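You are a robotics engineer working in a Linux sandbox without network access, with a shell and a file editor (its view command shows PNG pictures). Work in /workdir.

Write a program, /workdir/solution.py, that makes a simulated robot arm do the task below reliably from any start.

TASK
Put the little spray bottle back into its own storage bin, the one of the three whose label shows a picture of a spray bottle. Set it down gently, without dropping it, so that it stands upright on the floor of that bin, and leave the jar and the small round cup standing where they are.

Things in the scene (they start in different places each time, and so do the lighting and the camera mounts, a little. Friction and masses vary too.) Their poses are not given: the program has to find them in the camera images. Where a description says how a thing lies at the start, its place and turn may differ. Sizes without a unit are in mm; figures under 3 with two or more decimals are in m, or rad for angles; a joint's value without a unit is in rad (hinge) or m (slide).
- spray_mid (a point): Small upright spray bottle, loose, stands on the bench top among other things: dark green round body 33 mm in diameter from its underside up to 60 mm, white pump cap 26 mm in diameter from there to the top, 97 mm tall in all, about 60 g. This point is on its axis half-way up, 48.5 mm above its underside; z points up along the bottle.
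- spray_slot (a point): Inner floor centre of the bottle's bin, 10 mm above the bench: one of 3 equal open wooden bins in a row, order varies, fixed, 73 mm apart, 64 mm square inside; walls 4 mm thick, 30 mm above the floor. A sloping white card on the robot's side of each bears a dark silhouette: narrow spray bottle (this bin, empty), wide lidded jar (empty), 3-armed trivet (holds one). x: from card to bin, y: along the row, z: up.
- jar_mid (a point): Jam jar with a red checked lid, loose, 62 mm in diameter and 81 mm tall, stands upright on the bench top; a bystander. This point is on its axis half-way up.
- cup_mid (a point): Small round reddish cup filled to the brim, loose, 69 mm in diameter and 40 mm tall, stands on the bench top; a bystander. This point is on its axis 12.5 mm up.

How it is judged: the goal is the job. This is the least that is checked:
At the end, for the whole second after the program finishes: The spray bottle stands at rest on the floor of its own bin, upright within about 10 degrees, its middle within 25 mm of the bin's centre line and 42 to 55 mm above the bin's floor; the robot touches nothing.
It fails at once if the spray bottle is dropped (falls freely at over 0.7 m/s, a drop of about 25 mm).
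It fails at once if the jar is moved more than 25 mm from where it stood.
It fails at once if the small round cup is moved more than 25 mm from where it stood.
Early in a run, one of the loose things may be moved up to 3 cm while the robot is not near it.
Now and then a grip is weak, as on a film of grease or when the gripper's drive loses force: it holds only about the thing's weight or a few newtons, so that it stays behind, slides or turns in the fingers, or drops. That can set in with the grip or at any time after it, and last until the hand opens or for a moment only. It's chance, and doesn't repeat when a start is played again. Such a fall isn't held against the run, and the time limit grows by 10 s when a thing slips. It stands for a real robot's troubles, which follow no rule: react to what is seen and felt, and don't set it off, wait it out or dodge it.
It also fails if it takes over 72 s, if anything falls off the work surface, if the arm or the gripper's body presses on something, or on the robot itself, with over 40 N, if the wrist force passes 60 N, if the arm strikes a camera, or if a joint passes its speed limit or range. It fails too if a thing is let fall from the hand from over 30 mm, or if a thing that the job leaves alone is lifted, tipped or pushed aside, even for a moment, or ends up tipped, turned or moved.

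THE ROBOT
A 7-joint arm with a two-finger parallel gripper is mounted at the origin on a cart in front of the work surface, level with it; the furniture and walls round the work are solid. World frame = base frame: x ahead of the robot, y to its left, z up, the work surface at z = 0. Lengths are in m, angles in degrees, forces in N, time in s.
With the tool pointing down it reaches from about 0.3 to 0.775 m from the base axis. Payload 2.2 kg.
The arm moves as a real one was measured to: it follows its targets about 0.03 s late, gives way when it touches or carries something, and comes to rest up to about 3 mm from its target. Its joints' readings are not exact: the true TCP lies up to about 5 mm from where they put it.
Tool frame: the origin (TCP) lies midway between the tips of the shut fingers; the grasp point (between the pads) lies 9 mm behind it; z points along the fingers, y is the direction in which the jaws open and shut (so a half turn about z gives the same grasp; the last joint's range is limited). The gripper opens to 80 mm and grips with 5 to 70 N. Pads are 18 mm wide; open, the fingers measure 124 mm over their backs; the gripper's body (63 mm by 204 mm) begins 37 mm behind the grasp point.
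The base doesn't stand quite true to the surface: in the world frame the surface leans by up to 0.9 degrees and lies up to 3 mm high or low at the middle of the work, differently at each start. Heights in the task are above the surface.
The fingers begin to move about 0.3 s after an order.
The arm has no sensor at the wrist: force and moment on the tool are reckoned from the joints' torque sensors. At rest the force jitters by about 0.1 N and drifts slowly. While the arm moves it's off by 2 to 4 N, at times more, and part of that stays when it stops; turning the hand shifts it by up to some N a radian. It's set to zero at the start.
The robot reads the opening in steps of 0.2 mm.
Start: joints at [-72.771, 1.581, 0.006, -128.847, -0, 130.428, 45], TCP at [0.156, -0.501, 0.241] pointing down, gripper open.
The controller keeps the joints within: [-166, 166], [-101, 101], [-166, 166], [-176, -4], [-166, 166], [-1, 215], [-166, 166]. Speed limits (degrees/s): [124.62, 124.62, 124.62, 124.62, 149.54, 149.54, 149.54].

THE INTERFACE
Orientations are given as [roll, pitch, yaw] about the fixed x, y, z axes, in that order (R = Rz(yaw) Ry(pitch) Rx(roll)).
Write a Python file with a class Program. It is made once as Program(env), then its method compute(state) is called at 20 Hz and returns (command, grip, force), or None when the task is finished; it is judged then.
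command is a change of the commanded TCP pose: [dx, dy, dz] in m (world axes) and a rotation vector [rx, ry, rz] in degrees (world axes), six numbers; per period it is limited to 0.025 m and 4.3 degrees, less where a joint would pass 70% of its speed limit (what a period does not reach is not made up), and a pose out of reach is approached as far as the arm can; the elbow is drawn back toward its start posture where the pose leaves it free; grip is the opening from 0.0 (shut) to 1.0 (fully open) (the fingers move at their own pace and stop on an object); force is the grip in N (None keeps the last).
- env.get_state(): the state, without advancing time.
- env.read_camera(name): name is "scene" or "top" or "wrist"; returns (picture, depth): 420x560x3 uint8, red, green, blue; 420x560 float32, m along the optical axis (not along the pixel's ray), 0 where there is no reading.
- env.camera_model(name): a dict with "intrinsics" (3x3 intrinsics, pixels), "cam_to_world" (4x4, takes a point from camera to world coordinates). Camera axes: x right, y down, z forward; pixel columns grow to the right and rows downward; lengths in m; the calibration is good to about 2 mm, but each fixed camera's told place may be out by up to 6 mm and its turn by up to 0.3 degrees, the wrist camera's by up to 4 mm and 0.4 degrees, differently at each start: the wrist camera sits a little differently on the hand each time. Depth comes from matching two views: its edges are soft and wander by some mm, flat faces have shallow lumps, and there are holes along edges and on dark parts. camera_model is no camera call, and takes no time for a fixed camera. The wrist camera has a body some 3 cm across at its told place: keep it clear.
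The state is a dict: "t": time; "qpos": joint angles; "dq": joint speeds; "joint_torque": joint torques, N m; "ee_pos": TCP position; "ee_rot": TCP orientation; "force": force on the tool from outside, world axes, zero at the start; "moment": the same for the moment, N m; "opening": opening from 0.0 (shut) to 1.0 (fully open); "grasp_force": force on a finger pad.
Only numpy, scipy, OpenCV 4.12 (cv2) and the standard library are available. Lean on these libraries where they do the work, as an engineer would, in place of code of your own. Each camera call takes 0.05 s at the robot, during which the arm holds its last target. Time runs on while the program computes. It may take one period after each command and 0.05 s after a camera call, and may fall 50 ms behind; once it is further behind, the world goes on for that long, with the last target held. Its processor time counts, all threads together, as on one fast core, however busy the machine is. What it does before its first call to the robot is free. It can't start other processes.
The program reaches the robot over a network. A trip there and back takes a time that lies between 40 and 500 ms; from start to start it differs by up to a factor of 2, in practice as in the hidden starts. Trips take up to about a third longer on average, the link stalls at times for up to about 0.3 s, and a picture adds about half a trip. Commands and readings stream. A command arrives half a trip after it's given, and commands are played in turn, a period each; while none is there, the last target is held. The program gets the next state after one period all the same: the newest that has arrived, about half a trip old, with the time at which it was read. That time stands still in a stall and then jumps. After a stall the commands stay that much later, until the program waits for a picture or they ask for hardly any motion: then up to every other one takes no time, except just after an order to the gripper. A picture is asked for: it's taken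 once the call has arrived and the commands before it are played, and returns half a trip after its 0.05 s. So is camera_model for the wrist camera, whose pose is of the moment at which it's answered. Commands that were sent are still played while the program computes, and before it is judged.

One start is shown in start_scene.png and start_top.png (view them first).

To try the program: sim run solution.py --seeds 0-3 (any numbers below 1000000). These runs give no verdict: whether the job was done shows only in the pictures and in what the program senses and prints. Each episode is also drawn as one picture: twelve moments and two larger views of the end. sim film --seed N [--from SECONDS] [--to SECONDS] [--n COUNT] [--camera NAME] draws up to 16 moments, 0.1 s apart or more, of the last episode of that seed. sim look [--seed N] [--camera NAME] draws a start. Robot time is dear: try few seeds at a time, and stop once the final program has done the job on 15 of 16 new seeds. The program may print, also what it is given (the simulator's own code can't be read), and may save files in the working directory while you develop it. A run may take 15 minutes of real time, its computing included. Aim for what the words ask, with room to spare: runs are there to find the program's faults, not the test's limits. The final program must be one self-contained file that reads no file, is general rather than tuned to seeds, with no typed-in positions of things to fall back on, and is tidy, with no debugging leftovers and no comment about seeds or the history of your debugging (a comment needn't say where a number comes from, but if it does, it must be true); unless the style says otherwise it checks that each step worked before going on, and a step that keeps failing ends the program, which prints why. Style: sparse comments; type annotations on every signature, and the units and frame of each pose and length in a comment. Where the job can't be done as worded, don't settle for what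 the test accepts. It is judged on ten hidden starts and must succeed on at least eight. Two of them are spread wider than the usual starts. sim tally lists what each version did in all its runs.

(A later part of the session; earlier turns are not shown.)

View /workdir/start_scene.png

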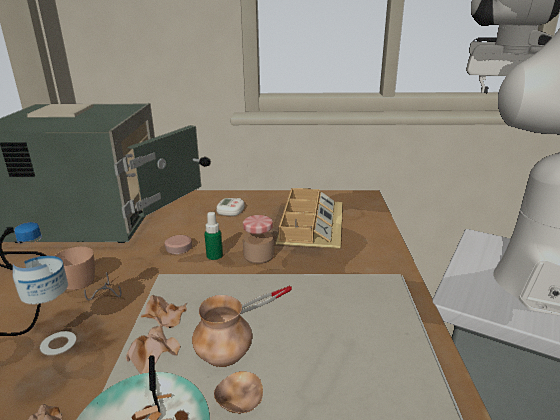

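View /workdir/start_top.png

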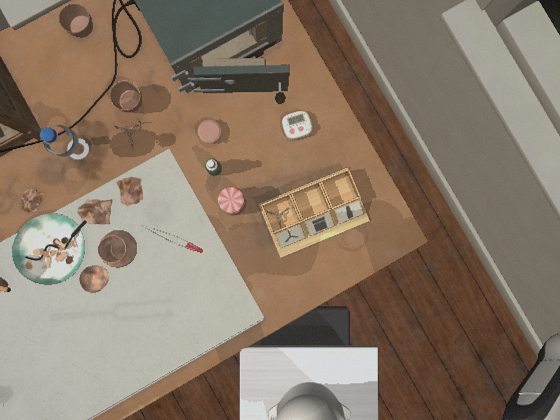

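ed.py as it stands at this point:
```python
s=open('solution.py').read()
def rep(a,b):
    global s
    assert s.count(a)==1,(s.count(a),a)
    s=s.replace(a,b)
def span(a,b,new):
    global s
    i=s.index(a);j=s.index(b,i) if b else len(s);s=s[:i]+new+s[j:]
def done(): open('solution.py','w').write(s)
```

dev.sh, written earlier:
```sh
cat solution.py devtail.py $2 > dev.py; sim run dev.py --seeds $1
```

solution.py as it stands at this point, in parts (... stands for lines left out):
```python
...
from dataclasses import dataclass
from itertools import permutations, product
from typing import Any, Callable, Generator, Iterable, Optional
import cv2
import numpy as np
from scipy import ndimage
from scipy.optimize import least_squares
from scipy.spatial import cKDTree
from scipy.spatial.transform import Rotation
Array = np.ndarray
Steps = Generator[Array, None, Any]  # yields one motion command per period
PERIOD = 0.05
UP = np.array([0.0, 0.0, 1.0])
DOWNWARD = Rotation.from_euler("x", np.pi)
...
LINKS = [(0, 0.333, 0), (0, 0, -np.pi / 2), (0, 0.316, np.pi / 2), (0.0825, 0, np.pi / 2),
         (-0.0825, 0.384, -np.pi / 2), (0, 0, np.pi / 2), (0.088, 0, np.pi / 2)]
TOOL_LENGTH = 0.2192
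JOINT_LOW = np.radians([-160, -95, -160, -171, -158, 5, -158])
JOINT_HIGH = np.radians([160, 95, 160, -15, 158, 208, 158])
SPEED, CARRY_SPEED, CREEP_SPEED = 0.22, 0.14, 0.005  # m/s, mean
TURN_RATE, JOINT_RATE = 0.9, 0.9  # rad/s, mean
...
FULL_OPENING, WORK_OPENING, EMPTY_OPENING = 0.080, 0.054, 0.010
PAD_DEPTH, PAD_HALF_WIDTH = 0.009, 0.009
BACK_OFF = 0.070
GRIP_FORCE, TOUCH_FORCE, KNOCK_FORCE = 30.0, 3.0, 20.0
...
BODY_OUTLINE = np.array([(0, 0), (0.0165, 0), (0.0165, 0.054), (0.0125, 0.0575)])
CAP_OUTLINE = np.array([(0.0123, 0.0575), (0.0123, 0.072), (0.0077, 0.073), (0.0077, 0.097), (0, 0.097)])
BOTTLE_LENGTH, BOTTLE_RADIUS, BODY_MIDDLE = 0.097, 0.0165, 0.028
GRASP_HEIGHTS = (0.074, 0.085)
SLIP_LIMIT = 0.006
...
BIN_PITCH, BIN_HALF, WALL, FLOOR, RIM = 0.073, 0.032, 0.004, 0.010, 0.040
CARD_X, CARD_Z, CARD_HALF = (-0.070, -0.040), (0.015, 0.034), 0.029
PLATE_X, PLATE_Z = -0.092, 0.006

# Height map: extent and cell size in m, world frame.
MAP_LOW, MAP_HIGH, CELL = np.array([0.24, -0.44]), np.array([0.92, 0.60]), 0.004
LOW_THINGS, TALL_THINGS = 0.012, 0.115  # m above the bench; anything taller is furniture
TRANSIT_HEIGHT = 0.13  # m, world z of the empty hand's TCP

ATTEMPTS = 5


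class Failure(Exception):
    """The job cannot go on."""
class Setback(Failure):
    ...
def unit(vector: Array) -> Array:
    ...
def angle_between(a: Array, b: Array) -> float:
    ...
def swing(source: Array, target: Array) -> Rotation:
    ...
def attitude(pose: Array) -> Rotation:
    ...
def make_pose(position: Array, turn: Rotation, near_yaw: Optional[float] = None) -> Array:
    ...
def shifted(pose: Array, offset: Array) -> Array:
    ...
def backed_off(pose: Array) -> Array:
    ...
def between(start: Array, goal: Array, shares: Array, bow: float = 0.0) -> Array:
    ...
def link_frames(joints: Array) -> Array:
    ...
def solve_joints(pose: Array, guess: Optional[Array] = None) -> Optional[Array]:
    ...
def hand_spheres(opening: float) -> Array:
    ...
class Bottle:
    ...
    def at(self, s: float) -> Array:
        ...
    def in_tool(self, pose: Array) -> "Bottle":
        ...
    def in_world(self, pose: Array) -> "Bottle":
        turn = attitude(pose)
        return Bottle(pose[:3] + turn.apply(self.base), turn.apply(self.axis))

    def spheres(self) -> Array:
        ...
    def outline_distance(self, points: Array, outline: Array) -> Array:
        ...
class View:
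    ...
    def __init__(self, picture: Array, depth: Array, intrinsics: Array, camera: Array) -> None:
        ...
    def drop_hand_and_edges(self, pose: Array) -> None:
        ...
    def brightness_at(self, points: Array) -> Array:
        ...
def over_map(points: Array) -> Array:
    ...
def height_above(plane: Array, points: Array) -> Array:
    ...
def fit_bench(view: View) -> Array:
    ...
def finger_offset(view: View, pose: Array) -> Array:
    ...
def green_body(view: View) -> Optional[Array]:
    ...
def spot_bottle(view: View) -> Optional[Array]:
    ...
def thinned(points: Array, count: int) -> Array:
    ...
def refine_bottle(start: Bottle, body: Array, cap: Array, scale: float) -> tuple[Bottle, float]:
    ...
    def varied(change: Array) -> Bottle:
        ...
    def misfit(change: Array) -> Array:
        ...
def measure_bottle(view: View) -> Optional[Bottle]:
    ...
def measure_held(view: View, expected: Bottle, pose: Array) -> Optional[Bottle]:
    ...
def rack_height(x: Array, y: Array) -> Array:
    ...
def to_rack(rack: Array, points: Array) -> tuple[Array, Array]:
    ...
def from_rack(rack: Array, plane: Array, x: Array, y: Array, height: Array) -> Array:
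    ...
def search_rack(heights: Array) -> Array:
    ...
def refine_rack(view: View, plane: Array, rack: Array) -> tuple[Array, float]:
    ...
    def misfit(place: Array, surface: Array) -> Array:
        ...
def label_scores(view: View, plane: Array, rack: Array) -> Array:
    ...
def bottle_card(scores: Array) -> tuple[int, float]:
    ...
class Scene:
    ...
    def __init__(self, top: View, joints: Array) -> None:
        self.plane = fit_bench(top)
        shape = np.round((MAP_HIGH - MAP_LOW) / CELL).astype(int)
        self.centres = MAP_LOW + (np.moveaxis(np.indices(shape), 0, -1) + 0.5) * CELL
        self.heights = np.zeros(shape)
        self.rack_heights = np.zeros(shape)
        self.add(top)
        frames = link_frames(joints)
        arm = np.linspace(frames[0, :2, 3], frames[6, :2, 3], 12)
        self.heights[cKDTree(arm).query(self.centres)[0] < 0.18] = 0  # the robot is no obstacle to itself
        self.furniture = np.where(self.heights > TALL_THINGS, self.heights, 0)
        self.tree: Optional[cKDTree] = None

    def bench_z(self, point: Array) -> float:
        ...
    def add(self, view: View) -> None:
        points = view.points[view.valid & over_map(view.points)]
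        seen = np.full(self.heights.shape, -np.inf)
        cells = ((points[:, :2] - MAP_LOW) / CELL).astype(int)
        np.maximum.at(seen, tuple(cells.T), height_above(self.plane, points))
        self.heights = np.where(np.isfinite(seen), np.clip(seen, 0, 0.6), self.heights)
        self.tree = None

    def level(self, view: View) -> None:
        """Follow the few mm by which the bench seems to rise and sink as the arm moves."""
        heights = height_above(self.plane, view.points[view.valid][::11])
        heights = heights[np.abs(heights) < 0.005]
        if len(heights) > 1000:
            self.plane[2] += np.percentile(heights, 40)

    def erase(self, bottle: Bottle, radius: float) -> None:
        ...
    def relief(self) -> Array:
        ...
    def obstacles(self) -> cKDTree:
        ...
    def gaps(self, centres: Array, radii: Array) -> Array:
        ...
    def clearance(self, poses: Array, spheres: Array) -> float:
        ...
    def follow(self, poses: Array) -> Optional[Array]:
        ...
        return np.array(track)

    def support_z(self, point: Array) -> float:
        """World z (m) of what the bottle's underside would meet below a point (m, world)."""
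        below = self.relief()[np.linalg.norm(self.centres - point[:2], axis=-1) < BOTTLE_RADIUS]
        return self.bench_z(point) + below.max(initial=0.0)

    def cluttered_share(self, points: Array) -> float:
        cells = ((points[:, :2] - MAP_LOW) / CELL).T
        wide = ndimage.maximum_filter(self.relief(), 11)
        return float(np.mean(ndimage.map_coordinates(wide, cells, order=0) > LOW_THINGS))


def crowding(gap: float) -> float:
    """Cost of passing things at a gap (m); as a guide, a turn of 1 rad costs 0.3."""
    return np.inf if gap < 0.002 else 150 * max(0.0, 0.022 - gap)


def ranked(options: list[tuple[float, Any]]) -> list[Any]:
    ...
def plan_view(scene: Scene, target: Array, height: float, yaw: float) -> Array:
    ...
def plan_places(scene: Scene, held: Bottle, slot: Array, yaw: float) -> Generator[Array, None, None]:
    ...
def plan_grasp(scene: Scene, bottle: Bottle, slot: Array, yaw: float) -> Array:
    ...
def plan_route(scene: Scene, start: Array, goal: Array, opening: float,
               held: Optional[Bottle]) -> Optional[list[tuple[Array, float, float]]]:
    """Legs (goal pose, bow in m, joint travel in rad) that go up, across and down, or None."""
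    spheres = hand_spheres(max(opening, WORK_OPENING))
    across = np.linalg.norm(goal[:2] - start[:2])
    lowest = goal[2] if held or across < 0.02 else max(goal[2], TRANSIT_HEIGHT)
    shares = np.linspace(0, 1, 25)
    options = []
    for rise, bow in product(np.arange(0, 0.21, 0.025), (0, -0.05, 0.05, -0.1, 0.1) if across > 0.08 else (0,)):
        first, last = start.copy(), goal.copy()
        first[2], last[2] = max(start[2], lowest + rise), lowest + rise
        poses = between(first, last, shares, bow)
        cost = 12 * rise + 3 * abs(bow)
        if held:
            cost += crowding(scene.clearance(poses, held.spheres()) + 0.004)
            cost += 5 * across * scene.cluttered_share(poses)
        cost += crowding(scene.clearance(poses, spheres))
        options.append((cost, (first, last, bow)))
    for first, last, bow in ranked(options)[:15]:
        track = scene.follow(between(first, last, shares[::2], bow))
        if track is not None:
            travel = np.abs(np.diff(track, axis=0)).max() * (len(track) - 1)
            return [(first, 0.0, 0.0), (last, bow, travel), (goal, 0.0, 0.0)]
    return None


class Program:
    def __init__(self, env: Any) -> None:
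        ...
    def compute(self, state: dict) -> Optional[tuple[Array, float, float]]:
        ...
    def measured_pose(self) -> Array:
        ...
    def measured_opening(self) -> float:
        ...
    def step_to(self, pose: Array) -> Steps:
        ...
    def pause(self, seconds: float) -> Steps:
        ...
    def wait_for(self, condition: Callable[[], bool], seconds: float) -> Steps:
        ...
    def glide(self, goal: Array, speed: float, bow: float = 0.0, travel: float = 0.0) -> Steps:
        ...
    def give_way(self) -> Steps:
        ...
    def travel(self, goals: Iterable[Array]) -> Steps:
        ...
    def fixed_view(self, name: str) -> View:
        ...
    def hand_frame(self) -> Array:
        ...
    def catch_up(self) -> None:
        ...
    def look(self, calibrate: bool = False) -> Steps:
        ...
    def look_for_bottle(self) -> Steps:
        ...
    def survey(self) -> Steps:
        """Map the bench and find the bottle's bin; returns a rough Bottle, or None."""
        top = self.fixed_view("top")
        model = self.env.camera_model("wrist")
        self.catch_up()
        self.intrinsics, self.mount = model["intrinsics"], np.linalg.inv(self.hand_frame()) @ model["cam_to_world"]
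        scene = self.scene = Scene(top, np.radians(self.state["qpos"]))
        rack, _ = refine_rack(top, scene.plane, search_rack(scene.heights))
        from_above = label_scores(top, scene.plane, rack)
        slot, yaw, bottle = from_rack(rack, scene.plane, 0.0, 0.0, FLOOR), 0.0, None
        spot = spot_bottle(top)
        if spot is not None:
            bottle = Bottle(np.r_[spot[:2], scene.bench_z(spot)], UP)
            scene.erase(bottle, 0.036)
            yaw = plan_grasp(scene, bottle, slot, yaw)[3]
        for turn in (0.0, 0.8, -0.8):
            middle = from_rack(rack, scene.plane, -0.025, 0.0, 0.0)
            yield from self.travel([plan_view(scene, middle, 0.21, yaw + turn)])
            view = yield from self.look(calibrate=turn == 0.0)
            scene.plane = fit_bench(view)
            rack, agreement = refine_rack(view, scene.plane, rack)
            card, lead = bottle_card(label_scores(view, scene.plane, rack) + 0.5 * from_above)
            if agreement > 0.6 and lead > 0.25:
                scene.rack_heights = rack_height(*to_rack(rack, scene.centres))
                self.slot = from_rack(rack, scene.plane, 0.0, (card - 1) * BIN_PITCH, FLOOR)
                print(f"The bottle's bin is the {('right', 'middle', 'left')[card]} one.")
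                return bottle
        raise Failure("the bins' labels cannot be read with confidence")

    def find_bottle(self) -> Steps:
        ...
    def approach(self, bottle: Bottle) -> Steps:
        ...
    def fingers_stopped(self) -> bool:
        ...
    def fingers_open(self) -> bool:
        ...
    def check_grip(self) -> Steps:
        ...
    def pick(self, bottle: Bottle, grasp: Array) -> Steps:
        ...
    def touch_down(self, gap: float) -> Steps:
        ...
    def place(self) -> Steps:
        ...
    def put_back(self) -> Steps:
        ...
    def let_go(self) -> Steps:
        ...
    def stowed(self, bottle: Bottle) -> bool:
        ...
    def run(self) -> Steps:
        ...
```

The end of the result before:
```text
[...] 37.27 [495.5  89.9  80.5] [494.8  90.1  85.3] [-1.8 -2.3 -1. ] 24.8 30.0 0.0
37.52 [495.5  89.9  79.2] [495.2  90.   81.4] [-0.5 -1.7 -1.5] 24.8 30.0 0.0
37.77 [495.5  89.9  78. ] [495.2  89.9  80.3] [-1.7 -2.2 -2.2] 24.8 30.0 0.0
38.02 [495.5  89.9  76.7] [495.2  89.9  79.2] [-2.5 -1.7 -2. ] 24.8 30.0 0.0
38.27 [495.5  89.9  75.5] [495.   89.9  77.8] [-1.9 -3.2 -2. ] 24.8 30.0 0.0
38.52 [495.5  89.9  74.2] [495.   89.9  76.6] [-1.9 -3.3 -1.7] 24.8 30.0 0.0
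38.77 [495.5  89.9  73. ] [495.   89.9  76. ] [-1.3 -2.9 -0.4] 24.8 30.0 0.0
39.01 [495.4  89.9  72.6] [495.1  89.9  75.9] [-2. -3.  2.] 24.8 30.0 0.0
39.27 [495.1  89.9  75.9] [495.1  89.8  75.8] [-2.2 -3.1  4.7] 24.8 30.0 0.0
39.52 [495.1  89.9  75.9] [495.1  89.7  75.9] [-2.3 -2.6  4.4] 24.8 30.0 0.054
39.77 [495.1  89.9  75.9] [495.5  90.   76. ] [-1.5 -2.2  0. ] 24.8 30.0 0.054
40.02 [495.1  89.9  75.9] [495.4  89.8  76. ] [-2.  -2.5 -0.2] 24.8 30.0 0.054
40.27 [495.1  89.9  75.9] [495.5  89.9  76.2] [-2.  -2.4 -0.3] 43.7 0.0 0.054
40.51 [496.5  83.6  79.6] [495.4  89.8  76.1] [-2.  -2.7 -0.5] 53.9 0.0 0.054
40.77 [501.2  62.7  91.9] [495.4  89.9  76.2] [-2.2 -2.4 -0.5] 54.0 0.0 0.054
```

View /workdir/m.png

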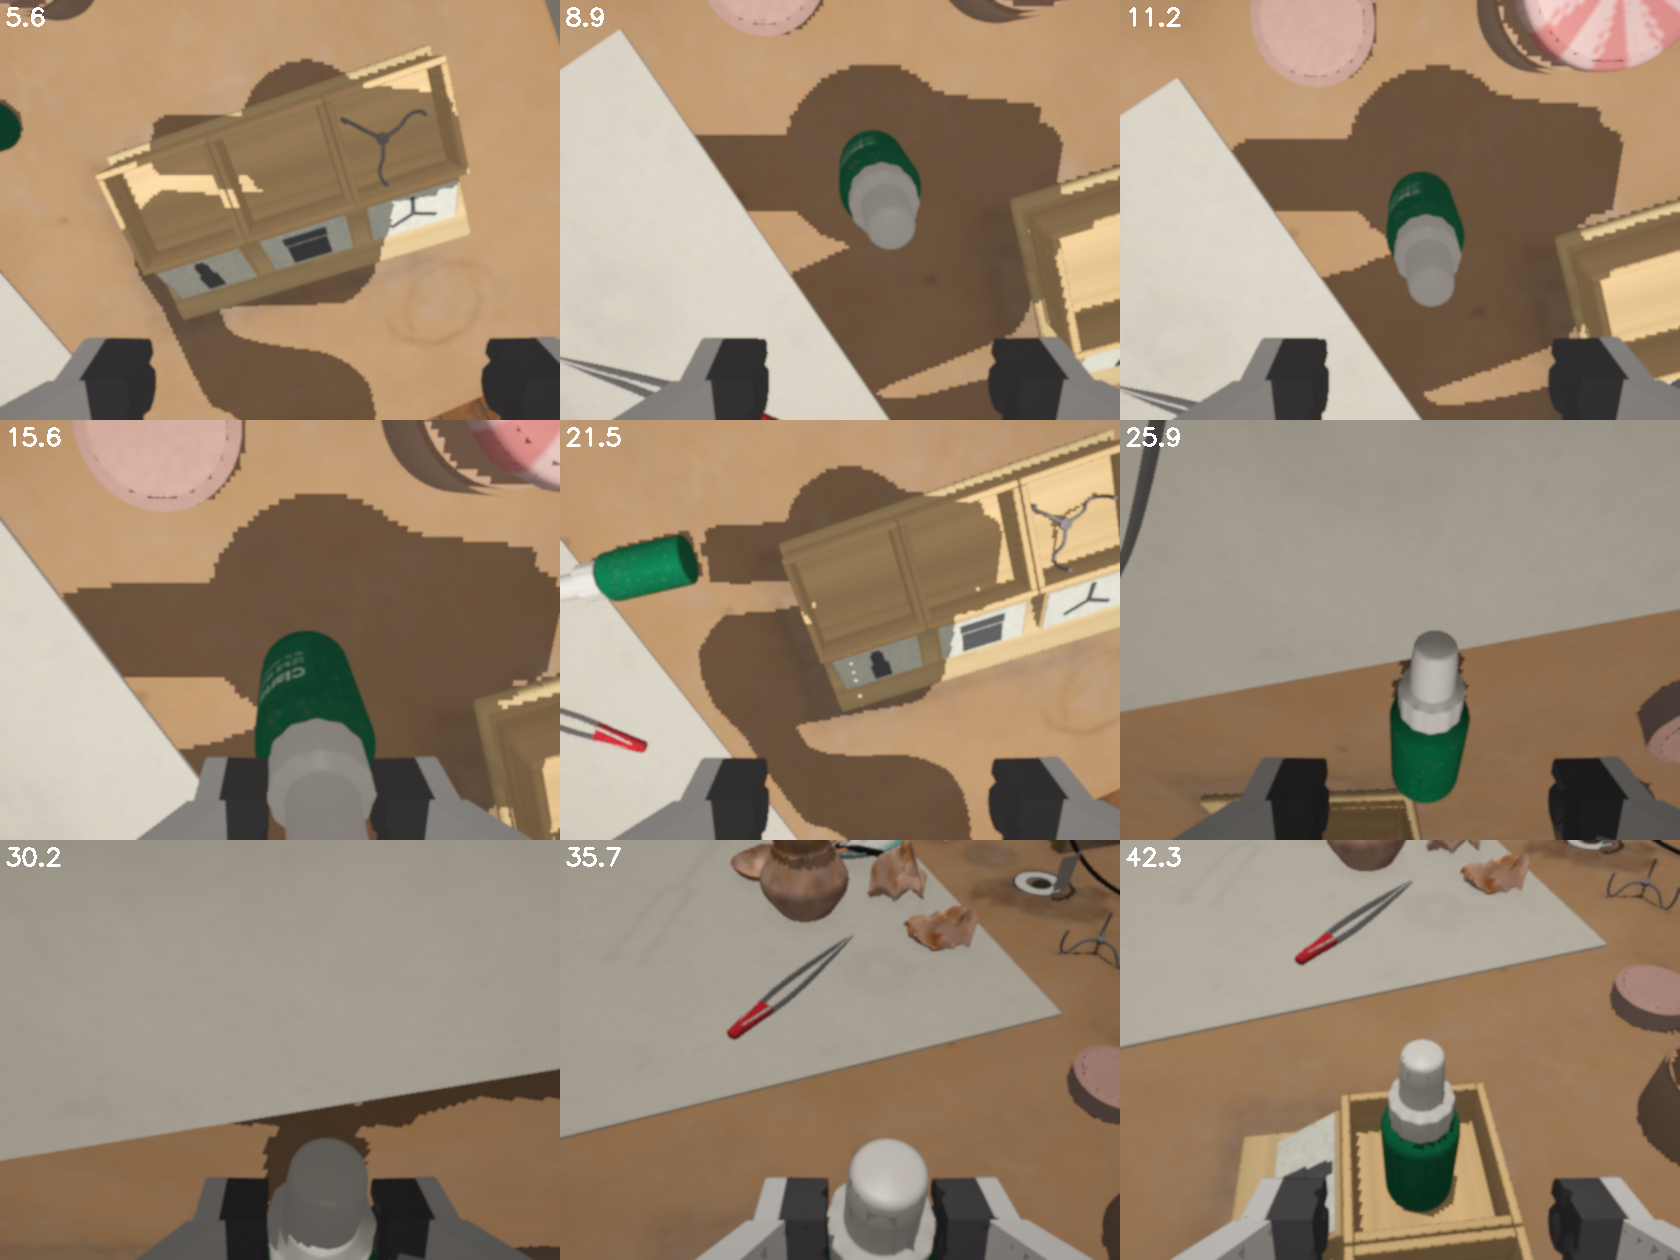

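```bash
cd /workdir; python3 - <<'E'
from ed import *
rep('''        self.rack_heights = np.zeros(shape)
''','''        self.rack_heights = np.zeros(shape)
        self.doubt = np.zeros(shape)
''')
rep('''        self.heights = np.where(np.isfinite(seen), np.clip(seen, 0, 0.6), self.heights)
        self.tree = None
''','''        self.heights = np.where(np.isfinite(seen), np.clip(seen, 0, 0.6), self.heights)
        self.doubt[ndimage.binary_closing(np.isfinite(seen), iterations=2)] = 0
        self.tree = None

    def allow_for_moves(self) -> None:
        """Until it is seen again, a loose thing taller than the bins may be a little elsewhere."""
        loose = np.where((self.heights > RIM + 0.02) & (self.furniture == 0), self.heights, 0)
        width = 2 * round(MAY_MOVE / CELL) + 1
        self.doubt = ndimage.grey_dilation(loose, footprint=cv2.getStructuringElement(cv2.MORPH_ELLIPSE, (width, width)))
''')
rep("TRANSIT_HEIGHT = 0.13 ","MAY_MOVE = 0.03  # m\nTRANSIT_HEIGHT = 0.13 ")
span("    def cluttered_share","def crowding",'''    def skyline(self) -> Array:
        """Height (m above the bench) of whatever a carried bottle might brush over each cell."""
        return ndimage.maximum_filter(np.maximum(self.relief(), self.doubt), 13)


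''')
rep('''            cost += crowding(scene.clearance(poses, held.spheres()) + 0.004)
            cost += 5 * across * scene.cluttered_share(poses)
''','''            bases = held.in_world(poses).base
            below = ndimage.map_coordinates(skyline, ((bases[:, :2] - MAP_LOW) / CELL).T, order=0)
            cost += 5 * across * np.mean(below > LOW_THINGS)
            cost += 5 * np.any(height_above(scene.plane, bases) < below + 0.015)
            cost += crowding(scene.clearance(poses, held.spheres()), 0.010)
''')
rep("    shares = np.linspace(0, 1, 25)\n","    shares, skyline = np.linspace(0, 1, 25), scene.skyline()\n")
rep("return Bottle(pose[:3] + turn.apply(self.base)","return Bottle(pose[..., :3] + turn.apply(self.base)")
rep("def crowding(gap: float)","def crowding(gap: float, wanted: float = 0.022)")
rep("max(0.0, 0.022 - gap)","max(0.0, wanted - gap)")
rep('''        for turn in (0.0, 0.8, -0.8):''','''        scene.allow_for_moves()
        for turn in (0.0, 0.8, -0.8):''')
done()
E
sh dev.sh 7-14 > o.txt; cut -c1-190 o.txt | grep -v -e refine_rack -e finger_off -e drawn
```

```text
seed 7: ran (25.88 s, 3.67 s of it while the program computed)
  peaks (forces smoothed over 0.04 s; joint_speed as a share of its limit): {'wrist_N': 7.93, 'joint_speed': 0.28}
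  printed:
      [0.8] plan_grasp 0.42s ([528.0, 107.0, 71.0, 0.0, -0.0, 0.0], 40)
      [0.8] plan_route 0.10s ([446.0, -5.0, 210.0, 0.0, -0.0, 0.0], 0)
      [5.5] bottle_card 0.00s (2, np.float64(1.32))
    The bottle's bin is the left one.
      [5.5] plan_grasp 0.34s ([528.0, 107.0, 71.0, -0.0, -0.0, 0.0], 44)
      [5.5] plan_route 0.36s ([528.0, 107.0, 141.0, -0.0, -0.0, 0.0], 0)
      [8.6] measure_bottle 0.53s ([511.2, 94.2, 1.7], [-0.006, -0.005, 1.0])
      [8.6] plan_grasp 0.43s ([511.0, 94.0, 67.0, -0.0, -0.0, 0.0], 36)
      [8.6] plan_route 0.06s ([511.0, 94.0, 137.0, -0.0, -0.0, 0.0], 0)
      [10.7] measure_bottle 0.59s ([510.4, 94.5, 1.4], [0.006, -0.007, 1.0])
      [10.7] plan_grasp 0.58s ([511.0, 94.0, 66.0, -0.0, -0.0, 0.0], 36)
      [15.2] measure_held 0.05s (([1.2, 0.0, 64.0], [-0.015, -0.001, -1.0]), 'exp', ([-0.4, -0.5, 65.0], [0.006, 0.007, -1.0]), 'open', 24.8, 30.0)
      [15.2] plan_route 0.65s ([432.0, 68.0, 131.0, -0.0, 0.0, -1.0], 0)
      [18.3] measure_held 0.04s (([1.8, -0.4, 62.5], [-0.039, 0.017, -0.999]), 'exp', ([1.2, 0.0, 64.0], [-0.015, -0.001, -1.0]), 'open', 24.8, 30.0)
      [24.2] measure_bottle 0.30s ([430.3, 68.0, 10.9], [0.013, -0.007, 1.0])
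    The bottle stands in its bin.
    data/r_1799218151535620126.pk slot [0.4327 0.068  0.0113]
seed 8: ran (27.07 s, 3.06 s of it while the program computed)
  peaks (forces smoothed over 0.04 s; joint_speed as a share of its limit): {'wrist_N': 8.61, 'joint_speed': 0.35}
  printed:
      [0.9] plan_grasp 0.31s ([421.0, 165.0, 58.0, 0.0, -0.0, 0.0], 40)
      [0.9] plan_route 0.20s ([411.0, -46.0, 210.0, 0.0, -0.0, 0.0], 0)
      [5.5] bottle_card 0.00s (1, np.float64(1.38))
    The bottle's bin is the middle one.
      [5.5] plan_grasp 0.36s ([421.0, 165.0, 58.0, -0.0, -0.0, -0.0], 40)
      [5.5] plan_route 0.51s ([421.0, 165.0, 130.0, -0.0, -0.0, -0.0], 0)
      [9.1] measure_bottle 0.56s ([439.2, 158.6, -0.2], [0.014, 0.001, 1.0])
      [9.1] plan_grasp 0.48s ([440.0, 159.0, 65.0, 15.0, -0.0, -0.0], 29)
      [9.1] plan_route 0.06s ([440.0, 159.0, 135.0, 15.0, -0.0, -0.0], 0)
      [11.2] measure_bottle 0.39s ([439.5, 157.1, -0.1], [0.012, 0.02, 1.0])
      [11.2] plan_grasp 0.42s ([440.0, 159.0, 65.0, 15.0, -0.0, 0.0], 29)
      [15.5] measure_held 0.04s (([0.5, 0.5, 64.0], [-0.0, -0.004, -1.0]), 'exp', ([-1.3, 1.2, 65.0], [0.017, -0.016, -1.0]), 'open', 24.8, 30.0)
      [15.5] plan_route 0.51s ([417.0, -36.0, 131.0, 15.0, 0.0, -0.0], 0)
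      [19.1] measure_held 0.03s (([0.2, 0.0, 62.8], [0.006, 0.006, -1.0]), 'exp', ([0.5, 0.5, 64.0], [-0.0, -0.004, -1.0]), 'open', 24.8, 30.0)
      [25.3] measure_bottle 0.39s ([416.3, -36.1, 10.0], [0.014, 0.015, 1.0])
    The bottle stands in its bin.
    data/r_1799218154905188716.pk slot [ 0.417  -0.0357  0.011 ]
seed 9: ran (27.17 s, 3.24 s of it while the program computed)
  peaks (forces smoothed over 0.04 s; joint_speed as a share of its limit): {'wrist_N': 9.33, 'joint_speed': 0.34}
  printed:
      [1.3] plan_grasp 0.59s ([462.0, 132.0, 69.0, 0.0, -0.0, 0.0], 28)
      [1.3] plan_route 0.24s ([559.0, -5.0, 210.0, 0.0, -0.0, 0.0], 0)
      [6.5] bottle_card 0.00s (0, np.float64(1.31))
    The bottle's bin is the right one.
      [6.5] plan_grasp 0.49s ([462.0, 132.0, 69.0, -0.0, -0.0, 0.0], 29)
      [6.5] plan_route 0.59s ([462.0, 132.0, 139.0, -0.0, -0.0, 0.0], 0)
      [9.7] measure_bottle 0.44s ([473.3, 132.7, -0.3], [0.017, 0.01, 1.0])
      [9.7] plan_grasp 0.53s ([475.0, 133.0, 65.0, 15.0, -0.0, 0.0], 24)
      [14.4] measure_held 0.04s (([1.0, -0.8, 61.1], [-0.042, 0.043, -0.998]), 'exp', ([-1.4, 0.4, 65.0], [0.019, -0.005, -1.0]), 'open', 24.8, 30.0)
      [14.4] plan_route 0.82s ([586.0, -71.0, 178.0, 15.0, -2.0, -2.0], 0)
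      [19.4] measure_held 0.03s (([1.0, -0.2, 58.7], [-0.041, 0.023, -0.999]), 'exp', ([1.0, -0.8, 61.1], [-0.042, 0.043, -0.998]), 'open', 24.8, 30.0)
      [25.4] measure_bottle 0.36s ([584.1, -74.2, 9.5], [0.007, 0.008, 1.0])
    The bottle stands in its bin.
    data/r_1799218153916389509.pk slot [ 0.5853 -0.0727  0.0105]
seed 10: ran (27.48 s, 4.12 s of it while the program computed)
  peaks (forces smoothed over 0.04 s; joint_speed as a share of its limit): {'wrist_N': 7.57, 'joint_speed': 0.26}
  printed:
      [0.9] plan_grasp 0.31s ([458.0, 159.0, 66.0, 0.0, -0.0, 0.0], 57)
      [0.9] plan_route 0.12s ([508.0, -59.0, 210.0, 0.0, -0.0, 0.0], 0)
      [5.5] bottle_card 0.00s (1, np.float64(1.41))
    The bottle's bin is the middle one.
      [5.5] plan_grasp 0.41s ([458.0, 159.0, 66.0, -0.0, -0.0, -0.0], 59)
      [5.5] plan_route 0.49s ([458.0, 159.0, 136.0, -0.0, -0.0, -0.0], 0)
      [9.1] measure_bottle 0.48s ([465.8, 133.9, -1.9], [0.016, -0.005, 1.0])
      [9.1] plan_grasp 0.43s ([467.0, 134.0, 63.0, -0.0, -0.0, -0.0], 45)
      [9.1] plan_route 0.04s ([467.0, 134.0, 133.0, -0.0, -0.0, -0.0], 0)
      [11.2] measure_bottle 0.40s ([466.3, 133.4, -1.9], [0.007, -0.004, 1.0])
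      [11.2] plan_grasp 0.30s ([467.0, 133.0, 63.0, -0.0, -0.0, 0.0], 45)
      [15.3] measure_held 0.05s (([-0.4, -1.0, 63.3], [0.005, 0.02, -1.0]), 'exp', ([-0.5, -0.3, 65.0], [0.007, 0.004, -1.0]), 'open', 24.8, 30.0)
      [15.3] plan_route 0.75s ([515.0, -59.0, 125.0, -0.0, -1.0, 0.0], 0.1)
      [19.9] measure_held 0.03s (([0.5, -0.7, 61.7], [-0.031, 0.013, -0.999]), 'exp', ([-0.4, -1.0, 63.3], [0.005, 0.02, -1.0]), 'open', 24.8, 30.0)
      [25.7] measure_bottle 0.31s ([512.9, -58.9, 6.6], [0.019, -0.014, 1.0])
    The bottle stands in its bin.
    data/r_1799218151565349386.pk slot [ 0.5152 -0.059   0.006 ]
seed 11: ran (28.65 s, 3.87 s of it while the program computed)
  peaks (forces smoothed over 0.04 s; joint_speed as a share of its limit): {'wrist_N': 10.53, 'joint_speed': 0.28}
  printed:
      [1.1] plan_grasp 0.40s ([539.0, 107.0, 61.0, 0.0, -0.0, 0.0], 33)
      [1.1] plan_route 0.15s ([439.0, 5.0, 210.0, 0.0, -0.0, 0.0], 0)
      [6.2] bottle_card 0.00s (2, np.float64(1.38))
    The bottle's bin is the left one.
      [6.2] plan_grasp 0.39s ([539.0, 107.0, 61.0, -0.0, -0.0, -0.0], 33)
      [6.2] plan_route 0.54s ([539.0, 107.0, 131.0, -0.0, -0.0, -0.0], 0)
      [9.6] measure_bottle 0.39s ([535.2, 128.7, -5.4], [0.005, 0.007, 1.0])
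      [9.6] plan_grasp 0.43s ([536.0, 129.0, 60.0, -0.0, -0.0, 0.0], 26)
      [9.6] plan_route 0.10s ([536.0, 129.0, 130.0, -0.0, -0.0, 0.0], 0)
      [11.8] measure_bottle 0.32s ([535.6, 129.2, -5.2], [0.001, 0.003, 1.0])
      [11.8] plan_grasp 0.40s ([536.0, 129.0, 60.0, -0.0, -0.0, -0.0], 26)
      [16.6] measure_held 0.04s (([0.6, 0.2, 64.5], [-0.01, 0.005, -1.0]), 'exp', ([-0.0, 0.2, 65.0], [0.001, -0.003, -1.0]), 'open', 24.8, 30.0)
      [16.6] plan_route 0.52s ([442.0, 79.0, 125.0, -0.0, -0.0, -1.0], 0)
      [20.0] measure_held 0.06s (([0.4, 0.4, 63.5], [-0.004, 0.002, -1.0]), 'exp', ([0.6, 0.2, 64.5], [-0.01, 0.005, -1.0]), 'open', 24.8, 30.0)
      [26.9] measure_bottle 0.30s ([441.5, 78.3, 4.7], [0.005, 0.011, 1.0])
    The bottle stands in its bin.
    data/r_1799218191292292288.pk slot [0.4415 0.0786 0.0048]
seed 12: ran (24.32 s, 3.35 s of it while the program computed)
  peaks (forces smoothed over 0.04 s; joint_speed as a share of its limit): {'wrist_N': 6.31, 'joint_speed': 0.25}
  printed:
      [0.6] plan_grasp 0.32s ([558.0, 84.0, 63.0, 0.0, -0.0, 0.0], 42)
      [0.6] plan_route 0.16s ([443.0, -65.0, 210.0, 0.0, -0.0, 0.0], 0)
      [5.1] bottle_card 0.00s (0, np.float64(1.38))
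    The bottle's bin is the right one.
      [5.1] plan_grasp 0.30s ([558.0, 84.0, 63.0, -0.0, -0.0, 0.0], 41)
      [5.1] plan_route 0.42s ([558.0, 84.0, 133.0, -0.0, -0.0, 0.0], 0)
      [8.3] measure_bottle 0.48s ([542.5, 84.8, 2.7], [-0.001, 0.015, 1.0])
      [8.3] plan_grasp 0.51s ([542.0, 86.0, 68.0, -0.0, -0.0, 0.0], 57)
      [12.9] measure_held 0.04s (([1.1, 0.4, 64.8], [-0.011, -0.007, -1.0]), 'exp', ([0.1, 1.1, 65.0], [-0.001, -0.015, -1.0]), 'open', 24.8, 30.0)
      [12.9] plan_route 0.49s ([461.0, -138.0, 134.0, -0.0, 0.0, -1.0], 0.05)
      [16.7] measure_held 0.03s (([1.1, 0.3, 63.2], [-0.012, -0.005, -1.0]), 'exp', ([1.1, 0.4, 64.8], [-0.011, -0.007, -1.0]), 'open', 24.8, 30.0)
      [22.4] measure_bottle 0.65s ([460.7, -136.8, 13.6], [0.007, -0.001, 1.0])
    The bottle stands in its bin.
    data/r_1799218185739695361.pk slot [ 0.4618 -0.1377  0.0134]
seed 13: ran (28.61 s, 3.39 s of it while the program computed)
  peaks (forces smoothed over 0.04 s; joint_speed as a share of its limit): {'wrist_N': 12.83, 'joint_speed': 0.28}
  printed:
      [0.8] plan_grasp 0.35s ([591.0, 216.0, 76.0, 0.0, -0.0, 0.0], 40)
      [0.8] plan_route 0.11s ([435.0, -22.0, 210.0, 0.0, -0.0, 0.0], 0)
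      [5.6] bottle_card 0.00s (0, np.float64(1.13))
    The bottle's bin is the right one.
      [5.6] plan_grasp 0.36s ([591.0, 216.0, 76.0, -0.0, -0.0, -0.0], 42)
      [5.6] plan_route 0.29s ([591.0, 216.0, 146.0, -0.0, -0.0, -0.0], 0)
      [9.0] measure_bottle 0.34s ([583.5, 182.6, 0.5], [0.007, 0.005, 1.0])
      [9.0] plan_grasp 0.32s ([584.0, 183.0, 65.0, -0.0, -0.0, 0.0], 38)
      [9.0] plan_route 0.05s ([584.0, 183.0, 135.0, -0.0, -0.0, 0.0], 0)
      [11.1] measure_bottle 0.30s ([583.3, 181.8, 0.2], [0.012, 0.009, 1.0])
      [11.1] plan_grasp 0.33s ([584.0, 182.0, 65.0, -0.0, -0.0, -0.0], 38)
      [15.5] measure_held 0.03s (([-0.6, -0.8, 65.0], [0.013, 0.013, -1.0]), 'exp', ([-0.9, 0.7, 65.0], [0.012, -0.009, -1.0]), 'open', 24.8, 29.9)
      [15.5] plan_route 0.36s ([454.0, -92.0, 132.0, -0.0, -1.0, 1.0], 0.05)
      [19.8] measure_held 0.05s (([-0.2, -0.6, 62.8], [0.002, 0.008, -1.0]), 'exp', ([-0.6, -0.8, 65.0], [0.013, 0.013, -1.0]), 'open', 24.8, 30.0)
      [26.8] measure_bottle 0.35s ([453.7, -93.0, 10.2], [0.018, -0.002, 1.0])
    The bottle stands in its bin.
    data/r_1799218195442611161.pk slot [ 0.4542 -0.0925  0.0111]
seed 14: ran (28.59 s, 3.1 s of it while the program computed)
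  peaks (forces smoothed over 0.04 s; joint_speed as a share of its limit): {'wrist_N': 7.85, 'joint_speed': 0.24}
  printed:
      [1.1] plan_grasp 0.33s ([523.0, 230.0, 65.0, 0.0, -0.0, 0.0], 72)
      [1.1] plan_route 0.11s ([531.0, 1.0, 210.0, 0.0, -0.0, 0.0], 0)
      [5.9] bottle_card 0.00s (1, np.float64(1.21))
    The bottle's bin is the middle one.
      [5.9] plan_grasp 0.32s ([523.0, 230.0, 65.0, -0.0, -0.0, -0.0], 79)
      [5.9] plan_route 0.49s ([523.0, 230.0, 135.0, -0.0, -0.0, -0.0], 0)
      [9.4] measure_bottle 0.49s ([550.0, 214.6, -1.2], [-0.01, 0.018, 1.0])
      [9.4] plan_grasp 0.35s ([549.0, 216.0, 64.0, -0.0, -0.0, 0.0], 58)
      [9.4] plan_route 0.04s ([549.0, 216.0, 134.0, -0.0, -0.0, 0.0], 0)
      [11.7] measure_bottle 0.36s ([549.4, 215.1, -1.2], [-0.002, 0.001, 1.0])
      [11.7] plan_grasp 0.33s ([549.0, 215.0, 64.0, -0.0, -0.0, 0.0], 57)
      [16.5] measure_held 0.04s (([0.5, 0.0, 64.0], [-0.011, 0.003, -1.0]), 'exp', ([0.2, 0.1, 65.0], [-0.002, -0.001, -1.0]), 'open', 24.8, 30.0)
      [16.5] plan_route 0.63s ([536.0, 2.0, 130.0, -0.0, -0.0, -1.0], 0.05)
      [20.5] measure_held 0.03s (([1.6, 0.4, 61.6], [-0.051, -0.009, -0.999]), 'exp', ([0.5, 0.0, 64.0], [-0.011, 0.003, -1.0]), 'open', 24.8, 30.0)
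      [26.8] measure_bottle 0.40s ([534.4, 3.0, 10.3], [-0.001, 0.0, 1.0])
    The bottle stands in its bin.
    data/r_1799218197957877782.pk slot [0.5363 0.0021 0.0103]
8 run
```

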